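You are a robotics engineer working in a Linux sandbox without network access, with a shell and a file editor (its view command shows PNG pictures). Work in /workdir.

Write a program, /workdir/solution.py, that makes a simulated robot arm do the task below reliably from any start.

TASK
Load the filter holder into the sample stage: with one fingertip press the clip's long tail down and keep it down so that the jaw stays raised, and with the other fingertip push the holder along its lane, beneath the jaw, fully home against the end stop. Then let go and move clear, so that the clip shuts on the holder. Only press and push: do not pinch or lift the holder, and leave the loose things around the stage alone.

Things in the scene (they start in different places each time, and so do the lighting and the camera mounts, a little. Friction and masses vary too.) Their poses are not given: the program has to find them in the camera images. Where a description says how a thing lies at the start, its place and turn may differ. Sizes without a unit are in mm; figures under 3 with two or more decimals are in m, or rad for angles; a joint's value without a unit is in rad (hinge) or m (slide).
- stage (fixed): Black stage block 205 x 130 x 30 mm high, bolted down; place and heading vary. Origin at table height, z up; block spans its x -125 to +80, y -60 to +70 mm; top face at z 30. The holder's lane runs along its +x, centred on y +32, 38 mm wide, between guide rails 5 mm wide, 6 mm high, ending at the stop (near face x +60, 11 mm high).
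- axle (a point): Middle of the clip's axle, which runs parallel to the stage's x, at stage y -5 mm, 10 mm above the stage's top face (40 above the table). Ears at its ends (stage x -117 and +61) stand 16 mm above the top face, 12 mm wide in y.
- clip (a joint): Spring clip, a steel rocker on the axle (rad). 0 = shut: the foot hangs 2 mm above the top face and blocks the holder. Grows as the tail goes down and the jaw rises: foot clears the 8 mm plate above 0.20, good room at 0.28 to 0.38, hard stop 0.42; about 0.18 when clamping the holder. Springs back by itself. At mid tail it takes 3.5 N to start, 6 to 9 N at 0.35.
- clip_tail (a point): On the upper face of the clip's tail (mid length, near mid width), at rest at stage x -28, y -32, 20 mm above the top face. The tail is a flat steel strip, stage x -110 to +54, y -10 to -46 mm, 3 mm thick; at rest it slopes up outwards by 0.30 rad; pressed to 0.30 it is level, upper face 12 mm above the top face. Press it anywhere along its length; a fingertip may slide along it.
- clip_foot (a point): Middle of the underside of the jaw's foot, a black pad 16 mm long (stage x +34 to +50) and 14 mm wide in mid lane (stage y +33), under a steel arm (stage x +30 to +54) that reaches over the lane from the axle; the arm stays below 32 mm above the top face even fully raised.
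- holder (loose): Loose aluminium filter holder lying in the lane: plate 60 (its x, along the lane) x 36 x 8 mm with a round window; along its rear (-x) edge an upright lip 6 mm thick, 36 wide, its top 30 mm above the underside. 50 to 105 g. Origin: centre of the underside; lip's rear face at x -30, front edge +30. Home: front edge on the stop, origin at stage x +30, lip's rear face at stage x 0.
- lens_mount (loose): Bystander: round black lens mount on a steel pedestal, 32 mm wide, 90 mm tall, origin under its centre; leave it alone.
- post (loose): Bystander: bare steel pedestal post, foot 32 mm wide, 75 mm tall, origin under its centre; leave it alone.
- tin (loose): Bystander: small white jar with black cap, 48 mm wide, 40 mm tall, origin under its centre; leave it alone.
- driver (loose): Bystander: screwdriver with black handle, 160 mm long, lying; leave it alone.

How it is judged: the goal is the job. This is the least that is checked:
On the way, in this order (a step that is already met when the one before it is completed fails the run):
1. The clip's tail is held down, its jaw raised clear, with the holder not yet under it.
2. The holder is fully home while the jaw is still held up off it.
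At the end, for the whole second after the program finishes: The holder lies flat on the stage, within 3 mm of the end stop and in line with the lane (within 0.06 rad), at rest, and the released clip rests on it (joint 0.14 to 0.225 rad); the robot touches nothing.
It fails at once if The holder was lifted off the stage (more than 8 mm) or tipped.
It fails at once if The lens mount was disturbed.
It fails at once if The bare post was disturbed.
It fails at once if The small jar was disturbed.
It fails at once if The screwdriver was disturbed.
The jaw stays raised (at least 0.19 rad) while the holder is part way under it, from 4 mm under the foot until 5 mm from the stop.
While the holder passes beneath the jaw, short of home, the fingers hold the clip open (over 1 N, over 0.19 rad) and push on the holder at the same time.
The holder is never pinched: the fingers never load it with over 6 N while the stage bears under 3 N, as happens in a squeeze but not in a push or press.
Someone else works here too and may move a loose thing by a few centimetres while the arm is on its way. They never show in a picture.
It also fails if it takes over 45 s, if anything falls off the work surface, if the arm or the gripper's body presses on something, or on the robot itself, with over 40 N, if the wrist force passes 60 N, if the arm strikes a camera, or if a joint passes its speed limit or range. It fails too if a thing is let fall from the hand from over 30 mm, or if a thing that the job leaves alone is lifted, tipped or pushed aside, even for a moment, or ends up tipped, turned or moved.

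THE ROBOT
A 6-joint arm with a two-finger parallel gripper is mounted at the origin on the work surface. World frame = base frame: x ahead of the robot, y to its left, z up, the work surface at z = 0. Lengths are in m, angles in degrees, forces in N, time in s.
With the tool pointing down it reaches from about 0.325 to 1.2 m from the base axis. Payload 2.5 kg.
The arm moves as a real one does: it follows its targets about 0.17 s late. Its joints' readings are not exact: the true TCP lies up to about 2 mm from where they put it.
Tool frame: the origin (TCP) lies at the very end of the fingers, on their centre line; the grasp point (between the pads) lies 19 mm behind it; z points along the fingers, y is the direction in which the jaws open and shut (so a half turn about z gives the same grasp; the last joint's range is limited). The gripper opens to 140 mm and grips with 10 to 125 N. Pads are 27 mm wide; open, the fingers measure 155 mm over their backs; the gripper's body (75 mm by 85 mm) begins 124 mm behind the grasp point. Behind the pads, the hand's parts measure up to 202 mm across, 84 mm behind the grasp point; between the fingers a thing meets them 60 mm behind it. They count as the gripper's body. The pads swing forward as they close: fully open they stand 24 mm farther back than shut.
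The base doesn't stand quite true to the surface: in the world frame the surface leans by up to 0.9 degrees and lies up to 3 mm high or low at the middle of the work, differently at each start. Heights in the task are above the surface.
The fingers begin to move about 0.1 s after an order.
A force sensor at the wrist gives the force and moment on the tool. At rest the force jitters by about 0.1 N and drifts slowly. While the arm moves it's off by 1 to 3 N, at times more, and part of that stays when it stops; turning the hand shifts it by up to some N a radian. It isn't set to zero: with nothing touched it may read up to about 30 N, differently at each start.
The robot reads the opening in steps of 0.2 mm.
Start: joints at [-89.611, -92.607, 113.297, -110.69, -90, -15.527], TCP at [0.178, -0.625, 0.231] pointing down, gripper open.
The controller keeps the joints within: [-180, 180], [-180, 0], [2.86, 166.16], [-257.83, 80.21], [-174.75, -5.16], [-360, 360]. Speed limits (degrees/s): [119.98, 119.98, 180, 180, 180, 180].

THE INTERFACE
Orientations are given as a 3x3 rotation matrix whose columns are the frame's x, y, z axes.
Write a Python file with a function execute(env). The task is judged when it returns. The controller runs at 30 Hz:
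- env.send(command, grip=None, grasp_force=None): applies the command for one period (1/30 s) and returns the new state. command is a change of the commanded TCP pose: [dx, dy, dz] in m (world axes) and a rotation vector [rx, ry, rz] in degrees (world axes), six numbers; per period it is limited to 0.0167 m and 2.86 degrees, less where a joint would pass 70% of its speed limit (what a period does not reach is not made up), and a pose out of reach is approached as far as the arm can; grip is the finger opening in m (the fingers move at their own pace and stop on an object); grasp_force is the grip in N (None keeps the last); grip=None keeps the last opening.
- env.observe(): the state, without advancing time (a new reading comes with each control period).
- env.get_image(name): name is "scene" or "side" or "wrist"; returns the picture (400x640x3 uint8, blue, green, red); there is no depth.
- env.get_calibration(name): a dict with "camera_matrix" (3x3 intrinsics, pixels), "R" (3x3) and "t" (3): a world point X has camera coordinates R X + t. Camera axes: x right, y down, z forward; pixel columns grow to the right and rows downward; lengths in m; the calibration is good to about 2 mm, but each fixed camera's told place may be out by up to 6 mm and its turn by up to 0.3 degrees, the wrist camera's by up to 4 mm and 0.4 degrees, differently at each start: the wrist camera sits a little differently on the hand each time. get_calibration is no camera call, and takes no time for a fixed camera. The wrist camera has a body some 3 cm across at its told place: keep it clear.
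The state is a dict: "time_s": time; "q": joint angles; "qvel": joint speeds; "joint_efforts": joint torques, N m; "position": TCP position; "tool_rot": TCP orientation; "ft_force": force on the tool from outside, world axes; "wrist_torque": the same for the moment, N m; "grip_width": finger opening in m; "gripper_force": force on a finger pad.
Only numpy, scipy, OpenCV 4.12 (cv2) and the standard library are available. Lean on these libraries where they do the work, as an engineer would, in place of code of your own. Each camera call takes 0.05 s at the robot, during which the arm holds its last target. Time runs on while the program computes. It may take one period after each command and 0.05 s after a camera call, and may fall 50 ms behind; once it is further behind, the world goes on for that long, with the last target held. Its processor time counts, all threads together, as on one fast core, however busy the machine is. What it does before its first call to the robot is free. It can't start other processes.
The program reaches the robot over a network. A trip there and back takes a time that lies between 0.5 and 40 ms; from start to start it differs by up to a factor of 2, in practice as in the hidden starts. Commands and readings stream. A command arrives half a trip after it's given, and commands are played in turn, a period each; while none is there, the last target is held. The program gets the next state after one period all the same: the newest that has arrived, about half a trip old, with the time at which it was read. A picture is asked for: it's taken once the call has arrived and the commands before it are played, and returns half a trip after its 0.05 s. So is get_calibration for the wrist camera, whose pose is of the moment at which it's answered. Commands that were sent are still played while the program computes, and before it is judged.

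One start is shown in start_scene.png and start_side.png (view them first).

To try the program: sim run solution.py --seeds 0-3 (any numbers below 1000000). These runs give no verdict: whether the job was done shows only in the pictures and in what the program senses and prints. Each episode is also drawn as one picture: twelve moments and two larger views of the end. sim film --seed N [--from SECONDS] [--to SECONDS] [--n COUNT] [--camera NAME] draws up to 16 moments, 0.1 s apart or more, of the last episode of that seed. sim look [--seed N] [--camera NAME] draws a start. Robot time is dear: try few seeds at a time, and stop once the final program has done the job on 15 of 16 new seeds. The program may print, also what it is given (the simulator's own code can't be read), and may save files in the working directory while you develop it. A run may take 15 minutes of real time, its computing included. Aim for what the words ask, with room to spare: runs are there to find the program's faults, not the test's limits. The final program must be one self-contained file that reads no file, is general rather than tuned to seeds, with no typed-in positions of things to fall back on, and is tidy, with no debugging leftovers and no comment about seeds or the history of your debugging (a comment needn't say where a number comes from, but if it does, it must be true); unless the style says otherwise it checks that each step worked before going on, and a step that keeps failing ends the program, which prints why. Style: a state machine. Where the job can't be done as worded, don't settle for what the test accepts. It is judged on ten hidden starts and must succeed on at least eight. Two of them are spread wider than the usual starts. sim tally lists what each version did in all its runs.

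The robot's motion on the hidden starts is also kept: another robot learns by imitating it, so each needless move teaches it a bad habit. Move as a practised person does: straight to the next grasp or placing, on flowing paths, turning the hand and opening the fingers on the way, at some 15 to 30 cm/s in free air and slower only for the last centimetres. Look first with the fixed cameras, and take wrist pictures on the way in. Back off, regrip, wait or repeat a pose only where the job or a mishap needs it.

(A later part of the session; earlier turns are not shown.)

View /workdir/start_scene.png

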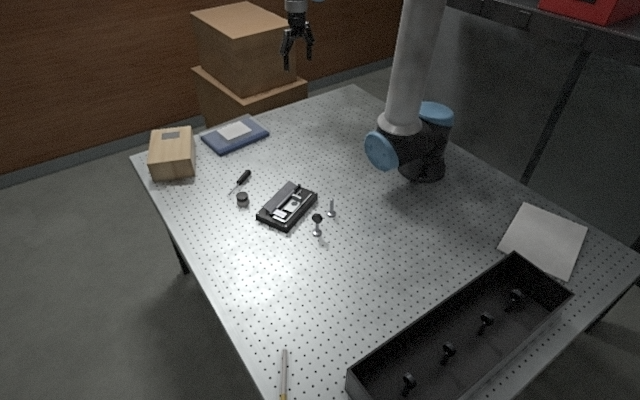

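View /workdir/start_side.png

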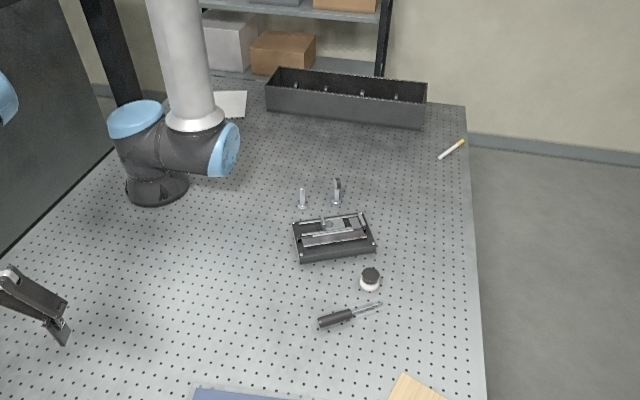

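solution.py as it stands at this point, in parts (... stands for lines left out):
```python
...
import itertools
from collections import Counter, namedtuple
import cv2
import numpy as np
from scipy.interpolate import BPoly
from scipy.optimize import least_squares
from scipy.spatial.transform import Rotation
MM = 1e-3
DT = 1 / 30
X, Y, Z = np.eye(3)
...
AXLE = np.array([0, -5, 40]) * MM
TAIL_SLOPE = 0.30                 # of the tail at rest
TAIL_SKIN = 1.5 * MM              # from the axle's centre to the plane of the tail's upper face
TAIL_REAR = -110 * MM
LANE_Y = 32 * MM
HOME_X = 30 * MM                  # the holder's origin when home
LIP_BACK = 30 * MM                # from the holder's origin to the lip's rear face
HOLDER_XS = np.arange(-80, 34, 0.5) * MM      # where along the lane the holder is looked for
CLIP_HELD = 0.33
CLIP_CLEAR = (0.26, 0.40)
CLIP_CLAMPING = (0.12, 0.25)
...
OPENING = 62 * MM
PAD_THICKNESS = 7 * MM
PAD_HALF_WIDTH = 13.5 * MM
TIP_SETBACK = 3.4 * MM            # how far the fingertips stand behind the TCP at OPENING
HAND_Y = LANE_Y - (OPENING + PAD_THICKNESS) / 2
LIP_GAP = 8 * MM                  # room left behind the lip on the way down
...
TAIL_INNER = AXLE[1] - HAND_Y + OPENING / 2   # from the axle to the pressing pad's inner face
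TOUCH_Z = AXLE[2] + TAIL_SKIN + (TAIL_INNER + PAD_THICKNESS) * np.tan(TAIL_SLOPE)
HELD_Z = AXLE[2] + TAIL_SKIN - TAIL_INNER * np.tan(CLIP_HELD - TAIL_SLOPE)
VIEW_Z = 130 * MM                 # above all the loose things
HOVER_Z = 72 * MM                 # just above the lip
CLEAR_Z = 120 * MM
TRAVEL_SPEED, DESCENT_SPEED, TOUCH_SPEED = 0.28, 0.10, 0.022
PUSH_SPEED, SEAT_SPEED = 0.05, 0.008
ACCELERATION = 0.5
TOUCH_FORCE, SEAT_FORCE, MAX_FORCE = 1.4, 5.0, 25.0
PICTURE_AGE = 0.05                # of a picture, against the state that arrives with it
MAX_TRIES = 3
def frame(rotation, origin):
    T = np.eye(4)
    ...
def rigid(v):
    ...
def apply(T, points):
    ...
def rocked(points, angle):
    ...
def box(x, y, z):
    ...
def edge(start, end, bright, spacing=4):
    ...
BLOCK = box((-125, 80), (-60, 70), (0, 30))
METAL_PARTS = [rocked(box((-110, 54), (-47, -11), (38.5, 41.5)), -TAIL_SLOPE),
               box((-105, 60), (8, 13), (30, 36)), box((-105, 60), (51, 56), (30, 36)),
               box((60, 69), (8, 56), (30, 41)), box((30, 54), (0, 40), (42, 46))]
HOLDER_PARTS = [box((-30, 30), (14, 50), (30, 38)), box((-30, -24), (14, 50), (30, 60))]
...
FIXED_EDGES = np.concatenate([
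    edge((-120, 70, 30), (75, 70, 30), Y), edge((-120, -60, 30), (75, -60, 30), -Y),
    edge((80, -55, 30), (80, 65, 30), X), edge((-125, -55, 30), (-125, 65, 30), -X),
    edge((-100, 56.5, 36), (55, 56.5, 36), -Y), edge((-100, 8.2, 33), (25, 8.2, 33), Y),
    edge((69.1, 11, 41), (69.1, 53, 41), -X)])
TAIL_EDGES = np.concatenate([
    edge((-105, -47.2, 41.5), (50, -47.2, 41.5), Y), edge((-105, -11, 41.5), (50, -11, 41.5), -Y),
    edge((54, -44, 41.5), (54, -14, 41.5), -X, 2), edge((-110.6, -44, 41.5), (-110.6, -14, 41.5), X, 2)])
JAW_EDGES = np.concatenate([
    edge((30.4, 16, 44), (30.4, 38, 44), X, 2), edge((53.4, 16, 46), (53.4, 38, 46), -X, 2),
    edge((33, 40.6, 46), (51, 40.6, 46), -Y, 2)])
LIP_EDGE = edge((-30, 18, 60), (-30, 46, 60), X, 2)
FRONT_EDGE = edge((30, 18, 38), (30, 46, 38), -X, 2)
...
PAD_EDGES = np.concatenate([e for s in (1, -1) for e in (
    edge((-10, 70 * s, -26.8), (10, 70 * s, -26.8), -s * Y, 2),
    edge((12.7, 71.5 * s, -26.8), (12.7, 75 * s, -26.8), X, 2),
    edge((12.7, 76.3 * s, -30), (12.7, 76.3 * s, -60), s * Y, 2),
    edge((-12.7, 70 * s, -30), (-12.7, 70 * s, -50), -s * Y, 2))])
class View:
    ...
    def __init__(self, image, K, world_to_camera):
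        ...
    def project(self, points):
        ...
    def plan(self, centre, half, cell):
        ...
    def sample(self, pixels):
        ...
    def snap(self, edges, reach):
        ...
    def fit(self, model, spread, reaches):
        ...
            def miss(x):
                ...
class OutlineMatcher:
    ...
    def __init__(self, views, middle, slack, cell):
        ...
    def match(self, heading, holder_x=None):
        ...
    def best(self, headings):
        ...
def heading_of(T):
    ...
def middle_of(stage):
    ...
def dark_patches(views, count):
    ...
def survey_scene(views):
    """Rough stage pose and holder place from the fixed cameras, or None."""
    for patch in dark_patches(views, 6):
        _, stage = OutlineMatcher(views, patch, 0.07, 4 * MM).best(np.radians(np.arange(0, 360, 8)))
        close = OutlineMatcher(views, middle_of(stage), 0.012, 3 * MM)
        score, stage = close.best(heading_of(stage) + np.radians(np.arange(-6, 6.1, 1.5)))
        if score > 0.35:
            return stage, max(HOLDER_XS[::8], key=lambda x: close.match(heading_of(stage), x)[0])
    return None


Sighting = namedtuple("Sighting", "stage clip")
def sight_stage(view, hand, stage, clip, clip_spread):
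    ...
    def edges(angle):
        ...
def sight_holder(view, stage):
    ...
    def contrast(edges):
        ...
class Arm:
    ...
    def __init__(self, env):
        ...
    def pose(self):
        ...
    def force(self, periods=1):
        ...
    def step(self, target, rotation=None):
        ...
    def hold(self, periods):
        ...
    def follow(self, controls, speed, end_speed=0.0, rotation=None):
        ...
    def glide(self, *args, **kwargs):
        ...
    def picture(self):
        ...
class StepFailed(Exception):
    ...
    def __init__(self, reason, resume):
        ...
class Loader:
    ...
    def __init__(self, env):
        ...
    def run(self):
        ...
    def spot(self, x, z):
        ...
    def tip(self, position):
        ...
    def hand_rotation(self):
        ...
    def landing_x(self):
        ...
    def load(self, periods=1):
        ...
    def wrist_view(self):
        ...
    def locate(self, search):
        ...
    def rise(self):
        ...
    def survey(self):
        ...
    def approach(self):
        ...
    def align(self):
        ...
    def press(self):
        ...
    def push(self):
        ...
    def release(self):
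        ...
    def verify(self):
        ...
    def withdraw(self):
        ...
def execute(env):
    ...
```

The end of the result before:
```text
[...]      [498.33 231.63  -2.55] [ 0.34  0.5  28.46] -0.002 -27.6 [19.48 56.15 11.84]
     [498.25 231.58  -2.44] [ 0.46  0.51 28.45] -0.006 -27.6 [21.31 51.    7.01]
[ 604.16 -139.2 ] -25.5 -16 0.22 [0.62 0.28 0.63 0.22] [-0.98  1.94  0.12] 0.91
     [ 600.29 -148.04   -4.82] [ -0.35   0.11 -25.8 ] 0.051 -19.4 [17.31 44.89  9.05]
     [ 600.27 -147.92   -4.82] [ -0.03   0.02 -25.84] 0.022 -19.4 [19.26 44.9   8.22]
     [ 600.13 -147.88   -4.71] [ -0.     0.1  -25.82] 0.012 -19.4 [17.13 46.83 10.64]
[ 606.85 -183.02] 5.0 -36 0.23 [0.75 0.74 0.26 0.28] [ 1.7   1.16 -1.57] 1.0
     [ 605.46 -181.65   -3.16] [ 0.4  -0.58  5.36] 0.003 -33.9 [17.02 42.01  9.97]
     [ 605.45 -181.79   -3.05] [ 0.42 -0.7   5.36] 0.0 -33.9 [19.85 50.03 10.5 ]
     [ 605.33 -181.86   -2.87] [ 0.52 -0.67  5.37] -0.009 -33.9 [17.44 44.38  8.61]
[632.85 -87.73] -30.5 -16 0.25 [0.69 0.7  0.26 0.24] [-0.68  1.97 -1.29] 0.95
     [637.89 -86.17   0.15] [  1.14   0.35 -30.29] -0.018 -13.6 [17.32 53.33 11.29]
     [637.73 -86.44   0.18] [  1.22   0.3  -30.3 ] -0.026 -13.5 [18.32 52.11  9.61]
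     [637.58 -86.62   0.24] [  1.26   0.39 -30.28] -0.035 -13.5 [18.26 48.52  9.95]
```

```bash
cd /workdir; sed -i 's/score > 0.35/score > 0.45/' solution.py; cat solution.py dev/tail.py > dev/rec.py; sim run dev/rec.py --seeds 0-1
```

```text
seed 0: ran (10.19 s, 0.07 s of it while the program computed)
  peaks (forces smoothed over 0.04 s; joint_speed as a share of its limit): {'wrist_N': 25.94, 'joint_speed': 0.27}
  printed:
    survey   t=0.30 [632.85 -87.73   0.  ] [  0.    0.  -30.5] h -16.0 tip [-118.95 -693.74  234.63] 
    approach t=3.41 [639.06 -85.25  -0.89] [  0.91   0.37 -30.33] h -13.7 tip [-72.65  -9.27 142.37] 
    align    t=4.12 [638.88 -85.49  -1.52] [  0.96   0.42 -30.31] h -13.6 tip [-65.61  -2.23  80.06] 
       clip 0.286
    press    t=5.50 [638.88 -85.53   0.72] [  0.96   0.42 -30.31] h -13.6 tip [-64.72  -2.74  41.22] [-0.37 -3.3   5.09]
    push     t=7.43 [638.88 -85.53   0.72] [  0.96   0.42 -30.31] h -13.6 tip [-12.15  -2.5   40.65] [-11.49  -0.39  11.11]
    release  t=8.80 [638.88 -85.53   0.72] [  0.96   0.42 -30.31] h -13.6 tip [-14.95  -2.46 118.96] [0.29 0.24 0.05]
       clip 0.147
       holder 29.04
    verify   t=8.88 [638.88 -85.53   0.72] [  0.96   0.42 -30.31] h -13.6 tip [-15.03  -2.53 119.64] [0.29 0.24 0.05]
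    The holder is home and the clip is shut on it.
    data/r_17318_638_-85.pkl
seed 1: ran (11.16 s, 0.13 s of it while the program computed)
  peaks (forces smoothed over 0.04 s; joint_speed as a share of its limit): {'wrist_N': 23.37, 'joint_speed': 0.39}
  printed:
    survey   t=0.37 [505.1  234.54   0.  ] [ 0.  0. 29.] h -28.0 tip [-702.65 -593.39  234.62] 
    approach t=4.04 [499.09 229.84  -2.86] [ 0.24  0.52 28.45] h -27.6 tip [-76.66  -5.13 145.17] 
    align    t=4.79 [499.07 229.96  -3.32] [ 0.35  0.53 28.47] h -27.5 tip [-79.    -2.37  78.54] 
       clip 0.28
    press    t=6.21 [499.1  229.96  -1.1 ] [ 0.35  0.53 28.47] h -27.5 tip [-78.66  -2.96  41.21] [-0.36 -2.72  4.8 ]
    push     t=8.41 [499.1  229.96  -1.1 ] [ 0.35  0.53 28.47] h -27.5 tip [-12.13  -2.56  40.61] [-10.33  -0.26  10.38]
    release  t=9.78 [499.1  229.96  -1.1 ] [ 0.35  0.53 28.47] h -27.5 tip [-14.96  -2.57 118.93] [ 0.13 -0.04  0.31]
       clip 0.163
       holder 29.63
    verify   t=9.85 [499.1  229.96  -1.1 ] [ 0.35  0.53 28.47] h -27.5 tip [-15.04  -2.54 119.6 ] [ 0.13 -0.04  0.31]
    The holder is home and the clip is shut on it.
    data/r_17320_499_229.pkl
seed 0 drawn, picture: /workdir/pics/film_18_0.png
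seed 1 drawn, picture: /workdir/pics/film_18_1.png
2 run
```

View /workdir/pics/film_18_0.png

```bash
cd /workdir; cat > dev/trace.py <<'E'
import sys;sys.path.insert(0,'.')
from solution import *
import pickle
np.set_printoptions(precision=2,suppress=True,linewidth=160)
d=pickle.load(open(sys.argv[1],'rb'));st=d['notes'][-1][1];f0=d['notes'][-1][3]
p=d['imgs'][0][3]['position'].copy()
for n,c,s in d['log']:
    p=p+c[:3]
    if n in sys.argv[2].split(','):
        I=np.linalg.inv(st)
        print(n,'%.2f'%s['time_s'],(apply(I,p)+TIP_SETBACK*Z)*1e3,(apply(I,s['position'])+TIP_SETBACK*Z)*1e3,(s['ft_force']-f0)@st[:3,:3],s['wrist_torque']@st[:3,:3],'%.1f %.1f'%(s['grip_width']*1e3,s['gripper_force']))
for n,k,im,b,a in d['imgs']: print(n,k,b['time_s'],a['time_s'])
cv2.imwrite('pics/z.png',np.hstack([cv2.resize(im[20:320,210:430],None,fx=2.2,fy=2.2,interpolation=cv2.INTER_CUBIC) for n,k,im,b,a in d['imgs'][3:]]))
E
python dev/trace.py data/r_17318_638_-85.pkl align,press,push,release
```

View /workdir/pics/z.png

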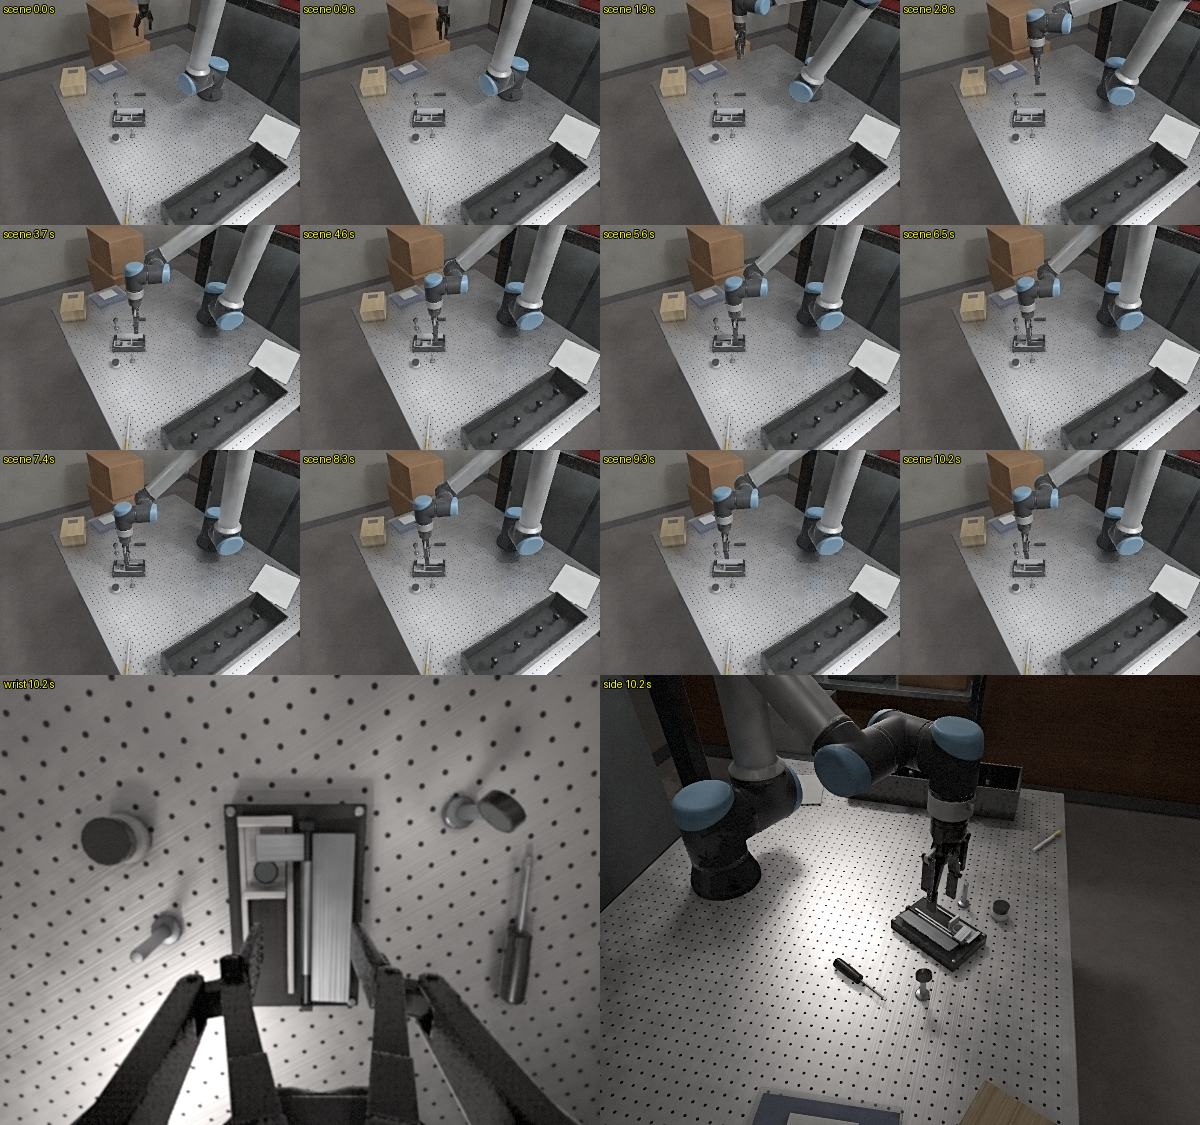

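```text
align 3.44 [-72.38  -5.11 125.53] [-72.83  -7.73 137.16] [ 0.07  0.48 -0.81] [0.22 0.11 0.04] 62.1 0.0
align 3.48 [-72.05  -4.99 122.22] [-72.87  -6.89 134.56] [-0.06  0.57 -1.47] [0.2  0.11 0.03] 62.1 0.0
align 3.51 [-71.57  -4.78 118.93] [-72.83  -6.33 132.55] [ 0.25  0.73 -0.56] [0.19 0.12 0.03] 62.1 0.0
align 3.54 [-71.    -4.52 115.65] [-72.61  -5.91 130.59] [ 0.43  0.25 -0.49] [0.17 0.11 0.04] 62.1 0.0
align 3.58 [-70.37  -4.22 112.39] [-72.34  -5.61 128.41] [ 0.4  -0.03  0.35] [0.16 0.11 0.04] 62.1 0.0
align 3.61 [-69.71  -3.91 109.14] [-72.04  -5.34 125.88] [-0.16  0.32 -0.71] [0.15 0.11 0.03] 62.1 0.0
align 3.64 [-69.06  -3.6  105.89] [-71.73  -5.11 123.17] [-0.39 -0.33 -0.62] [0.14 0.12 0.03] 62.1 0.0
align 3.67 [-68.43  -3.3  102.63] [-71.33  -4.86 120.28] [-0.29 -0.53  0.17] [0.15 0.12 0.03] 62.1 0.0
align 3.71 [-67.84  -3.03  99.36] [-70.86  -4.59 117.28] [ 0.32 -0.51  0.15] [0.14 0.11 0.03] 62.1 0.0
align 3.74 [-67.3   -2.79  96.08] [-70.37  -4.33 114.18] [ 0.16 -0.32 -0.03] [0.14 0.11 0.03] 62.1 0.0
align 3.77 [-66.81  -2.57  92.79] [-69.81  -4.07 111.01] [ 0.46 -0.18  0.45] [0.15 0.11 0.03] 62.1 0.0
align 3.81 [-66.39  -2.4   89.49] [-69.24  -3.72 107.85] [ 0.55  0.1  -0.27] [0.15 0.09 0.04] 62.1 0.0
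align 3.84 [-66.03  -2.26  86.17] [-68.66  -3.49 104.64] [0.52 0.55 0.32] [0.15 0.1  0.04] 62.1 0.0
align 3.88 [-65.74  -2.16  82.86] [-68.12  -3.25 101.39] [0.48 0.72 0.29] [0.15 0.11 0.03] 62.1 0.0
align 3.91 [-65.51  -2.1   79.53] [-67.58  -3.    98.14] [ 0.62  0.45 -0.39] [0.16 0.11 0.04] 62.1 0.0
align 3.94 [-65.36  -2.07  76.48] [-67.1   -2.8   94.86] [-0.3   0.36 -0.76] [0.15 0.09 0.04] 62.1 0.0
align 3.98 [-65.27  -2.08  73.85] [-66.71  -2.62  91.55] [ 0.1  -0.13 -0.08] [0.16 0.1  0.04] 62.1 0.0
align 4.01 [-65.22  -2.1   71.64] [-66.31  -2.47  88.29] [-0.13  0.62 -0.13] [0.15 0.09 0.04] 62.1 0.0
align 4.04 [-65.21  -2.11  70.34] [-66.06  -2.36  85.04] [0.22 0.04 0.38] [0.15 0.09 0.04] 62.1 0.0
press 4.16 [-65.19  -2.16  68.88] [-65.56  -2.2   75.65] [ 0.88 -0.79 -1.09] [0.15 0.09 0.03] 62.1 0.0
press 4.19 [-65.17  -2.21  67.41] [-65.56  -2.23  73.94] [ 0.65 -0.2  -0.67] [0.15 0.1  0.03] 62.1 0.0
press 4.22 [-65.15  -2.25  65.94] [-65.49  -2.2   72.67] [ 0.48 -0.21 -0.06] [0.15 0.11 0.03] 62.1 0.0
press 4.26 [-65.14  -2.3   64.48] [-65.38  -2.16  71.58] [ 0.57 -0.13  0.41] [0.14 0.1  0.04] 62.1 0.0
press 4.29 [-65.12  -2.35  63.01] [-65.28  -2.17  70.43] [0.01 0.09 0.11] [0.15 0.09 0.04] 62.1 0.0
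press 4.33 [-65.1   -2.39  61.55] [-65.19  -2.2   69.27] [-0.09 -0.01  0.05] [0.15 0.1  0.03] 62.1 0.0
press 4.36 [-65.08  -2.44  60.08] [-65.14  -2.24  67.97] [ 0.1  -0.02 -0.37] [0.14 0.1  0.03] 62.1 0.0
press 4.39 [-65.06  -2.49  58.68] [-65.14  -2.24  66.62] [-0.38  0.19 -0.06] [0.13 0.1  0.03] 62.1 0.0
press 4.42 [-65.06  -2.5   58.24] [-65.05  -2.33  65.28] [-0.21 -0.12 -0.14] [0.15 0.08 0.04] 62.1 0.0
press 4.46 [-65.06  -2.5   57.51] [-65.08  -2.36  63.85] [ 0.37  0.53 -0.38] [0.15 0.1  0.03] 62.1 0.0
press 4.49 [-65.06  -2.5   56.78] [-65.05  -2.42  62.5 ] [ 0.01  0.43 -0.46] [0.14 0.11 0.04] 62.1 0.0
press 4.53 [-65.06  -2.5   56.04] [-65.08  -2.47  61.28] [ 0.09  0.54 -0.41] [0.15 0.11 0.03] 62.1 0.0
press 4.56 [-65.06  -2.5   55.31] [-65.1   -2.46  60.18] [ 0.12  0.64 -0.48] [0.15 0.11 0.03] 62.1 0.0
press 4.59 [-65.06  -2.5   54.58] [-65.09  -2.46  59.19] [ 0.36  0.19 -0.47] [0.15 0.1  0.04] 62.1 0.0
press 4.62 [-65.06  -2.5   53.84] [-65.07  -2.48  58.33] [ 0.44 -0.02 -0.12] [0.15 0.11 0.03] 62.1 0.0
press 4.66 [-65.06  -2.5   53.11] [-65.1   -2.52  57.43] [ 0.42 -0.09 -0.16] [0.14 0.11 0.03] 62.1 0.0
press 4.69 [-65.06  -2.5   52.38] [-65.08  -2.49  56.66] [ 0.13 -0.39  0.04] [0.15 0.09 0.04] 62.1 0.0
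press 4.72 [-65.06  -2.5   51.64] [-65.1   -2.51  55.86] [0.25 0.17 0.  ] [0.15 0.11 0.03] 62.1 0.0
press 4.76 [-65.06  -2.5   50.91] [-65.06  -2.51  55.1 ] [ 0.16 -0.2   0.01] [0.14 0.1  0.03] 62.1 0.0
press 4.79 [-65.06  -2.5   50.18] [-65.05  -2.49  54.37] [ 0.12 -0.1  -0.18] [0.15 0.1  0.03] 62.1 0.0
press 4.83 [-65.06  -2.5   49.44] [-65.05  -2.5   53.63] [ 0.18  0.11 -0.31] [0.15 0.1  0.05] 62.1 0.0
press 4.86 [-65.06  -2.5   48.71] [-65.04  -2.49  52.88] [ 0.41 -0.06 -0.12] [0.14 0.1  0.03] 62.1 0.0
press 4.89 [-65.06  -2.5   47.98] [-65.06  -2.47  52.15] [-0.36 -0.59  2.68] [-0.22  0.31  0.  ] 62.1 1.2
press 4.92 [-65.06  -2.5   47.24] [-64.97  -2.55  51.44] [-0.53 -1.    3.08] [-0.37  0.36 -0.  ] 62.1 1.3
press 4.96 [-65.06  -2.5   46.51] [-64.9   -2.58  50.8 ] [-0.39 -1.09  3.22] [-0.43  0.31  0.01] 62.1 1.4
press 4.99 [-65.06  -2.5   45.78] [-64.86  -2.59  50.08] [-0.04 -1.55  3.32] [-0.56  0.3   0.01] 62.1 1.4
press 5.03 [-65.06  -2.5   45.04] [-64.85  -2.59  49.37] [-0.18 -1.5   3.18] [-0.54  0.25  0.02] 62.1 1.5
press 5.06 [-65.06  -2.5   44.31] [-64.85  -2.6   48.63] [-0.17 -2.18  3.28] [-0.68  0.26  0.02] 62.1 1.6
press 5.09 [-65.06  -2.5   43.58] [-64.77  -2.61  47.94] [-0.41 -1.85  3.45] [-0.7   0.26  0.02] 62.1 1.7
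press 5.12 [-65.06  -2.5   42.84] [-64.78  -2.62  47.21] [-0.82 -2.55  3.67] [-0.84  0.26  0.02] 62.1 1.7
press 5.16 [-65.06  -2.5   42.11] [-64.76  -2.64  46.49] [-0.61 -2.91  3.54] [-0.9   0.28  0.01] 62.1 1.8
press 5.19 [-65.06  -2.5   41.38] [-64.74  -2.66  45.77] [-0.21 -3.    4.15] [-0.95  0.27  0.01] 62.1 1.9
press 5.22 [-65.06  -2.5   40.64] [-64.73  -2.67  45.02] [ 0.36 -2.38  4.38] [-0.89  0.21  0.02] 62.1 2.0
press 5.26 [-65.06  -2.5   40.64] [-64.73  -2.69  44.31] [-0.06 -3.02  4.66] [-1.1   0.27  0.01] 62.1 2.1
press 5.29 [-65.06  -2.5   40.64] [-64.71  -2.71  43.58] [ 0.1  -3.14  4.35] [-1.07  0.23  0.02] 62.1 2.2
press 5.33 [-65.06  -2.5   40.64] [-64.71  -2.7   42.91] [ 0.   -2.55  4.08] [-1.05  0.16  0.04] 62.1 2.3
press 5.36 [-65.06  -2.5   40.64] [-64.72  -2.75  42.31] [-0.06 -2.76  4.85] [-1.14  0.17  0.03] 62.1 2.4
press 5.39 [-65.06  -2.5   40.64] [-64.72  -2.73  41.91] [-0.35 -3.04  4.78] [-1.24  0.21  0.04] 62.1 2.5
press 5.42 [-65.06  -2.5   40.64] [-64.71  -2.71  41.61] [-0.37 -3.3   5.09] [-1.29  0.28  0.03] 62.1 2.6
push 5.53 [-64.5   -2.5   40.64] [-64.7   -2.74  41.16] [-0.5  -3.54  5.43] [-1.35  0.37 -0.  ] 62.1 2.8
push 5.57 [-63.39  -2.5   40.64] [-64.69  -2.77  41.1 ] [-0.61 -3.67  5.57] [-1.35  0.39  0.  ] 62.1 2.8
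push 5.60 [-61.72  -2.5   40.64] [-64.68  -2.76  41.02] [-1.11 -3.59  5.6 ] [-1.35  0.55 -0.01] 62.1 2.8
push 5.63 [-60.06  -2.5   40.64] [-64.56  -2.79  40.96] [-2.75 -3.43  5.64] [-1.31  1.03 -0.07] 62.1 2.8
push 5.67 [-58.39  -2.5   40.64] [-64.31  -2.8   40.88] [-3.93 -2.36  5.86] [-0.98  1.54 -0.12] 62.1 2.8
push 5.70 [-56.72  -2.5   40.64] [-63.8   -2.72  40.78] [-4.75 -1.39  5.74] [-0.55  1.76 -0.13] 62.1 2.8
push 5.73 [-55.06  -2.5   40.64] [-62.98  -2.62  40.7 ] [-4.31 -0.53  6.12] [-0.29  1.79 -0.15] 62.1 2.8
push 5.77 [-53.39  -2.5   40.64] [-61.86  -2.57  40.69] [-4.34 -0.34  5.68] [-0.2   1.78 -0.15] 62.1 2.8
push 5.80 [-51.72  -2.5   40.64] [-60.54  -2.54  40.71] [-4.21 -0.07  5.7 ] [-0.15  1.71 -0.15] 62.1 2.8
push 5.83 [-50.06  -2.5   40.64] [-59.12  -2.52  40.69] [-4.11 -0.29  5.42] [-0.12  1.72 -0.16] 62.1 2.8
push 5.87 [-48.39  -2.5   40.64] [-57.63  -2.5   40.7 ] [-4.01 -0.4   5.68] [-0.13  1.71 -0.15] 62.1 2.8
push 5.90 [-46.72  -2.5   40.64] [-56.06  -2.48  40.71] [-4.02 -0.63  6.08] [-0.13  1.72 -0.14] 62.1 2.8
push 5.93 [-45.06  -2.5   40.64] [-54.47  -2.5   40.7 ] [-4.89  0.44  6.86] [-0.1   2.03 -0.12] 62.1 3.3
push 5.97 [-43.39  -2.5   40.64] [-52.88  -2.48  40.7 ] [-5.23  0.22  7.52] [-0.1   2.18 -0.11] 62.1 3.5
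push 6.00 [-41.72  -2.5   40.64] [-51.29  -2.51  40.65] [-5.36  0.58  7.15] [-0.08  2.14 -0.11] 62.1 3.5
push 6.03 [-40.06  -2.5   40.64] [-49.64  -2.47  40.7 ] [-5.75  0.06  7.06] [-0.09  2.19 -0.11] 62.1 3.6
push 6.07 [-38.39  -2.5   40.64] [-48.01  -2.49  40.68] [-6.11  0.31  7.25] [-0.09  2.21 -0.1 ] 62.1 3.6
push 6.10 [-36.72  -2.5   40.64] [-46.32  -2.44  40.7 ] [-5.64  0.4   6.8 ] [-0.09  2.13 -0.11] 62.1 3.5
push 6.13 [-35.06  -2.5   40.64] [-44.71  -2.47  40.67] [-6.02 -0.32  6.82] [-0.1   2.17 -0.11] 62.1 3.5
push 6.17 [-33.39  -2.5   40.64] [-43.01  -2.46  40.7 ] [-6.12 -0.41  7.37] [-0.08  2.21 -0.11] 62.1 3.6
push 6.20 [-31.72  -2.5   40.64] [-41.37  -2.48  40.67] [-5.66 -0.19  6.94] [-0.1   2.12 -0.11] 62.1 3.5
push 6.23 [-30.06  -2.5   40.64] [-39.68  -2.48  40.69] [-6.06 -0.59  7.02] [-0.1   2.21 -0.11] 62.1 3.6
push 6.27 [-28.39  -2.5   40.64] [-38.02  -2.49  40.68] [-6.26 -0.67  6.99] [-0.08  2.22 -0.1 ] 62.1 3.6
push 6.30 [-26.72  -2.5   40.64] [-36.33  -2.48  40.7 ] [-5.88 -0.79  6.82] [-0.09  2.15 -0.11] 62.1 3.5
push 6.33 [-25.06  -2.5   40.64] [-34.69  -2.49  40.68] [-6.12 -0.56  7.44] [-0.08  2.21 -0.11] 62.1 3.6
push 6.37 [-23.39  -2.5   40.64] [-33.02  -2.46  40.71] [-5.56 -0.41  6.42] [-0.1   2.08 -0.12] 62.1 3.4
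push 6.40 [-21.72  -2.5   40.64] [-31.36  -2.48  40.67] [-5.86 -0.12  6.43] [-0.1   2.17 -0.12] 62.1 3.5
push 6.43 [-20.06  -2.5   40.64] [-29.7   -2.48  40.68] [-6.22 -0.32  6.76] [-0.1   2.22 -0.1 ] 62.1 3.6
push 6.47 [-18.62  -2.5   40.64] [-28.05  -2.5   40.67] [-5.83 -0.48  6.64] [-0.09  2.13 -0.12] 62.1 3.4
push 6.50 [-17.65  -2.5   40.64] [-26.37  -2.48  40.68] [-6.27 -0.51  6.6 ] [-0.09  2.18 -0.11] 62.1 3.5
push 6.53 [-17.5   -2.5   40.64] [-24.7   -2.48  40.7 ] [-6.05 -0.79  7.04] [-0.1   2.2  -0.11] 62.1 3.6
push 6.57 [-17.23  -2.5   40.64] [-23.08  -2.49  40.71] [-5.76 -0.81  6.63] [-0.09  2.14 -0.11] 62.1 3.5
push 6.60 [-16.97  -2.5   40.64] [-21.66  -2.47  40.73] [-5.19 -0.36  6.38] [-0.09  2.03 -0.12] 62.1 3.4
push 6.63 [-16.7   -2.5   40.64] [-20.5   -2.49  40.73] [-5.2  -0.05  6.46] [-0.09  2.02 -0.11] 62.1 3.4
push 6.67 [-16.43  -2.5   40.64] [-19.54  -2.49  40.74] [-5.    0.14  6.74] [-0.09  2.13 -0.1 ] 62.1 3.5
push 6.70 [-16.17  -2.5   40.64] [-18.89  -2.48  40.67] [-5.06  0.24  7.05] [-0.08  2.13 -0.11] 62.1 3.5
push 6.73 [-15.9   -2.5   40.64] [-18.27  -2.52  40.7 ] [-5.56 -0.14  6.97] [-0.09  2.15 -0.12] 62.1 3.5
push 6.77 [-15.63  -2.5   40.64] [-17.83  -2.5   40.65] [-5.61 -0.14  6.64] [-0.09  2.15 -0.11] 62.1 3.5
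push 6.80 [-15.37  -2.5   40.64] [-17.39  -2.52  40.69] [-5.96 -0.19  7.02] [-0.1   2.21 -0.11] 62.1 3.6
push 6.83 [-15.1   -2.5   40.64] [-17.06  -2.49  40.67] [-5.69 -0.11  6.96] [-0.09  2.17 -0.11] 62.1 3.5
push 6.87 [-14.83  -2.5   40.64] [-16.71  -2.51  40.67] [-5.86  0.01  7.14] [-0.09  2.2  -0.11] 62.1 3.6
push 6.90 [-14.57  -2.5   40.64] [-16.39  -2.49  40.68] [-6.02 -0.16  7.31] [-0.09  2.2  -0.12] 62.1 3.6
push 6.93 [-14.3   -2.5   40.64] [-16.1   -2.5   40.66] [-5.91  0.02  7.16] [-0.09  2.2  -0.11] 62.1 3.6
push 6.97 [-14.03  -2.5   40.64] [-15.8   -2.51  40.71] [-5.91 -0.14  6.95] [-0.09  2.21 -0.12] 62.1 3.6
push 7.00 [-13.77  -2.5   40.64] [-15.53  -2.5   40.69] [-5.95  0.04  6.97] [-0.1   2.21 -0.1 ] 62.1 3.6
push 7.03 [-13.5   -2.5   40.64] [-15.27  -2.49  40.68] [-5.58 -0.22  6.91] [-0.09  2.19 -0.11] 62.1 3.6
push 7.07 [-13.23  -2.5   40.64] [-15.02  -2.48  40.67] [-5.92 -0.15  7.02] [-0.11  2.2  -0.11] 62.1 3.6
push 7.10 [-12.97  -2.5   40.64] [-14.7   -2.49  40.69] [-5.92  0.11  7.08] [-0.09  2.21 -0.11] 62.1 3.6
push 7.13 [-12.7   -2.5   40.64] [-14.45  -2.47  40.7 ] [-6.11 -0.05  7.12] [-0.09  2.2  -0.1 ] 62.1 3.6
push 7.17 [-12.43  -2.5   40.64] [-14.21  -2.5   40.67] [-5.99  0.22  7.3 ] [-0.09  2.21 -0.11] 62.1 3.6
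push 7.20 [-12.17  -2.5   40.64] [-13.91  -2.49  40.65] [-5.98  0.01  6.94] [-0.09  2.21 -0.11] 62.1 3.6
push 7.23 [-11.9   -2.5   40.64] [-13.66  -2.48  40.66] [-6.03  0.25  6.92] [-0.1   2.21 -0.11] 62.1 3.6
push 7.27 [-11.63  -2.5   40.64] [-13.36  -2.51  40.7 ] [-6.14  0.05  6.82] [-0.09  2.22 -0.11] 62.1 3.6
push 7.30 [-11.37  -2.5   40.64] [-13.1   -2.48  40.69] [-5.86 -0.01  6.89] [-0.09  2.22 -0.11] 62.1 3.6
push 7.33 [-11.1   -2.5   40.64] [-12.84  -2.47  40.68] [-5.75 -0.05  6.87] [-0.09  2.22 -0.11] 62.1 3.6
push 7.37 [-10.83  -2.5   40.64] [-12.57  -2.47  40.68] [-5.84  0.06  6.99] [-0.08  2.22 -0.1 ] 62.1 3.6
push 7.40 [-10.57  -2.5   40.64] [-12.31  -2.48  40.69] [-5.99 -0.05  7.45] [-0.1   2.28 -0.1 ] 62.1 3.8
push 7.43 [-10.3   -2.5   40.64] [-12.15  -2.5   40.65] [-11.49  -0.39  11.11] [-0.15  4.06  0.02] 62.1 6.2
release 7.47 [-10.86  -2.5   40.65] [-12.11  -2.47  40.57] [-14.09  -0.67  13.67] [-0.13  4.91  0.09] 62.1 7.5
release 7.50 [-11.97  -2.5   40.67] [-12.01  -2.45  40.56] [-16.57  -0.98  16.39] [-0.16  5.81  0.18] 62.1 9.0
release 7.53 [-13.12  -2.5   40.83] [-11.98  -2.44  40.5 ] [-19.74  -1.39  19.62] [-0.26  6.86  0.26] 62.1 10.6
release 7.57 [-14.11  -2.5   41.41] [-12.01  -2.44  40.49] [-18.14  -1.47  18.52] [-0.31  6.37  0.24] 62.1 10.1
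release 7.60 [-14.66  -2.5   42.44] [-12.18  -2.41  40.5 ] [-11.85  -0.81  12.02] [-0.26  4.25  0.2 ] 62.1 7.8
release 7.63 [-14.9   -2.5   43.57] [-12.33  -2.39  40.67] [-3.06  0.06  4.97] [-0.06  1.26  0.09] 62.1 4.4
release 7.67 [-15.02  -2.5   44.74] [-12.43  -2.42  41.03] [0.83 0.93 4.23] [ 0.23 -0.18  0.09] 62.1 2.9
release 7.70 [-15.09  -2.5   45.9 ] [-12.63  -2.4   41.6 ] [3.31 1.36 4.29] [ 0.34 -1.09  0.17] 62.1 2.5
release 7.73 [-15.12  -2.5   47.07] [-12.78  -2.39  42.4 ] [3.54 1.46 4.33] [ 0.35 -1.19  0.19] 62.1 2.2
release 7.77 [-15.14  -2.5   48.23] [-13.11  -2.4   43.19] [3.18 1.2  3.88] [ 0.33 -1.07  0.18] 62.1 2.0
release 7.80 [-15.15  -2.5   49.4 ] [-13.44  -2.39  44.08] [3.09 1.69 3.56] [ 0.4  -0.97  0.17] 62.1 1.9
release 7.83 [-15.15  -2.5   50.57] [-13.72  -2.38  45.03] [2.77 1.8  3.29] [ 0.53 -0.85  0.16] 62.1 1.8
release 7.87 [-15.15  -2.5   51.73] [-14.03  -2.4   45.98] [0.32 0.18 0.43] [0.14 0.1  0.04] 62.1 0.0
release 7.90 [-15.15  -2.5   52.48] [-14.59  -2.45  46.76] [-0.3   0.46 -0.05] [0.14 0.15 0.03] 62.1 0.0
release 7.93 [-15.15  -2.5   54.2 ] [-14.81  -2.5   47.75] [-0.37  0.67 -0.02] [0.15 0.13 0.04] 62.1 0.0
release 7.97 [-15.15  -2.5   56.48] [-14.93  -2.52  48.8 ] [ 0.03  0.09 -0.02] [0.14 0.1  0.03] 62.1 0.0
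release 8.00 [-15.15  -2.5   59.31] [-14.99  -2.54  49.84] [-0.1 -0.2 -0.2] [0.14 0.1  0.03] 62.1 0.0
release 8.03 [-15.15  -2.5   62.7 ] [-15.08  -2.54  51.05] [ 0.21 -0.17 -0.62] [0.15 0.11 0.04] 62.1 0.0
release 8.07 [-15.15  -2.5   66.65] [-15.18  -2.55  52.47] [-0.34  0.42 -0.62] [0.15 0.1  0.03] 62.1 0.0
release 8.10 [-15.15  -2.5   71.15] [-15.21  -2.58  54.25] [ 0.14  0.23 -0.39] [0.15 0.11 0.03] 62.1 0.0
release 8.13 [-15.15  -2.5   76.15] [-15.23  -2.58  56.46] [-0.01 -0.26 -0.86] [0.15 0.1  0.04] 62.1 0.0
release 8.17 [-15.15  -2.5   81.15] [-15.28  -2.54  59.12] [-0.47 -0.3  -0.59] [0.15 0.1  0.04] 62.1 0.0
release 8.20 [-15.15  -2.5   86.15] [-15.28  -2.56  62.24] [-0.68  0.07 -0.65] [0.14 0.1  0.04] 62.1 0.0
release 8.23 [-15.15  -2.5   91.15] [-15.33  -2.54  65.84] [-0.07  0.15 -0.09] [0.14 0.11 0.04] 62.1 0.0
release 8.27 [-15.15  -2.5   95.89] [-15.23  -2.56  69.88] [ 0.48  0.28 -0.75] [0.14 0.1  0.04] 62.1 0.0
release 8.30 [-15.15  -2.5  100.22] [-15.18  -2.55  74.21] [ 0.81  0.02 -0.28] [0.15 0.1  0.03] 62.1 0.0
release 8.33 [-15.15  -2.5  104.14] [-15.1   -2.55  78.78] [ 0.92 -0.93  0.34] [0.15 0.1  0.03] 62.1 0.0
release 8.37 [-15.15  -2.5  107.65] [-15.09  -2.49  83.39] [ 0.22 -1.12 -0.13] [0.14 0.1  0.04] 62.1 0.0
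release 8.40 [-15.15  -2.5  110.75] [-15.    -2.49  87.99] [ 0.34 -0.19  1.  ] [0.14 0.11 0.03] 62.1 0.0
release 8.43 [-15.15  -2.5  113.43] [-14.92  -2.49  92.48] [-0.19 -0.85  0.31] [0.15 0.1  0.04] 62.1 0.0
release 8.47 [-15.15  -2.5  115.69] [-14.89  -2.47  96.7 ] [-0.34 -0.5   0.29] [0.15 0.09 0.04] 62.1 0.0
release 8.50 [-15.15  -2.5  117.52] [-14.89  -2.48 100.62] [0.03 0.12 0.41] [0.15 0.1  0.04] 62.1 0.0
release 8.53 [-15.15  -2.5  118.91] [-14.88  -2.49 104.25] [-0.14  0.49 -0.03] [0.15 0.1  0.04] 62.1 0.0
release 8.57 [-15.15  -2.5  119.83] [-14.84  -2.49 107.52] [ 0.72  0.07 -0.2 ] [0.15 0.1  0.02] 62.1 0.0
release 8.60 [-15.15  -2.5  120.  ] [-14.84  -2.47 110.41] [ 0.57 -0.2   0.12] [0.13 0.11 0.05] 62.1 0.0
release 8.63 [-15.15  -2.5  120.  ] [-14.85  -2.46 112.89] [ 0.8  -0.64 -0.08] [0.15 0.11 0.03] 62.1 0.0
release 8.67 [-15.15  -2.5  120.  ] [-14.84  -2.46 114.94] [ 0.45 -0.35  0.13] [0.14 0.1  0.04] 62.1 0.0
release 8.70 [-15.15  -2.5  120.  ] [-14.85  -2.46 116.51] [ 0.36 -0.31  0.74] [0.14 0.11 0.03] 62.1 0.0
release 8.73 [-15.15  -2.5  120.  ] [-14.89  -2.45 117.62] [0.51 0.4  0.72] [0.15 0.1  0.03] 62.1 0.0
release 8.77 [-15.15  -2.5  120.  ] [-14.92  -2.48 118.44] [0.58 0.37 0.12] [0.15 0.1  0.03] 62.1 0.0
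release 8.80 [-15.15  -2.5  120.  ] [-14.95  -2.46 118.96] [0.29 0.24 0.05] [0.15 0.1  0.03] 62.1 0.0
scene survey 0.0 0.0667
side survey 0.0667 0.1333
wrist survey 0.2333 0.3
wrist approach 3.3333 3.4083
wrist align 4.0417 4.125
wrist press 5.425 5.5
wrist verify 8.8 8.8833
```

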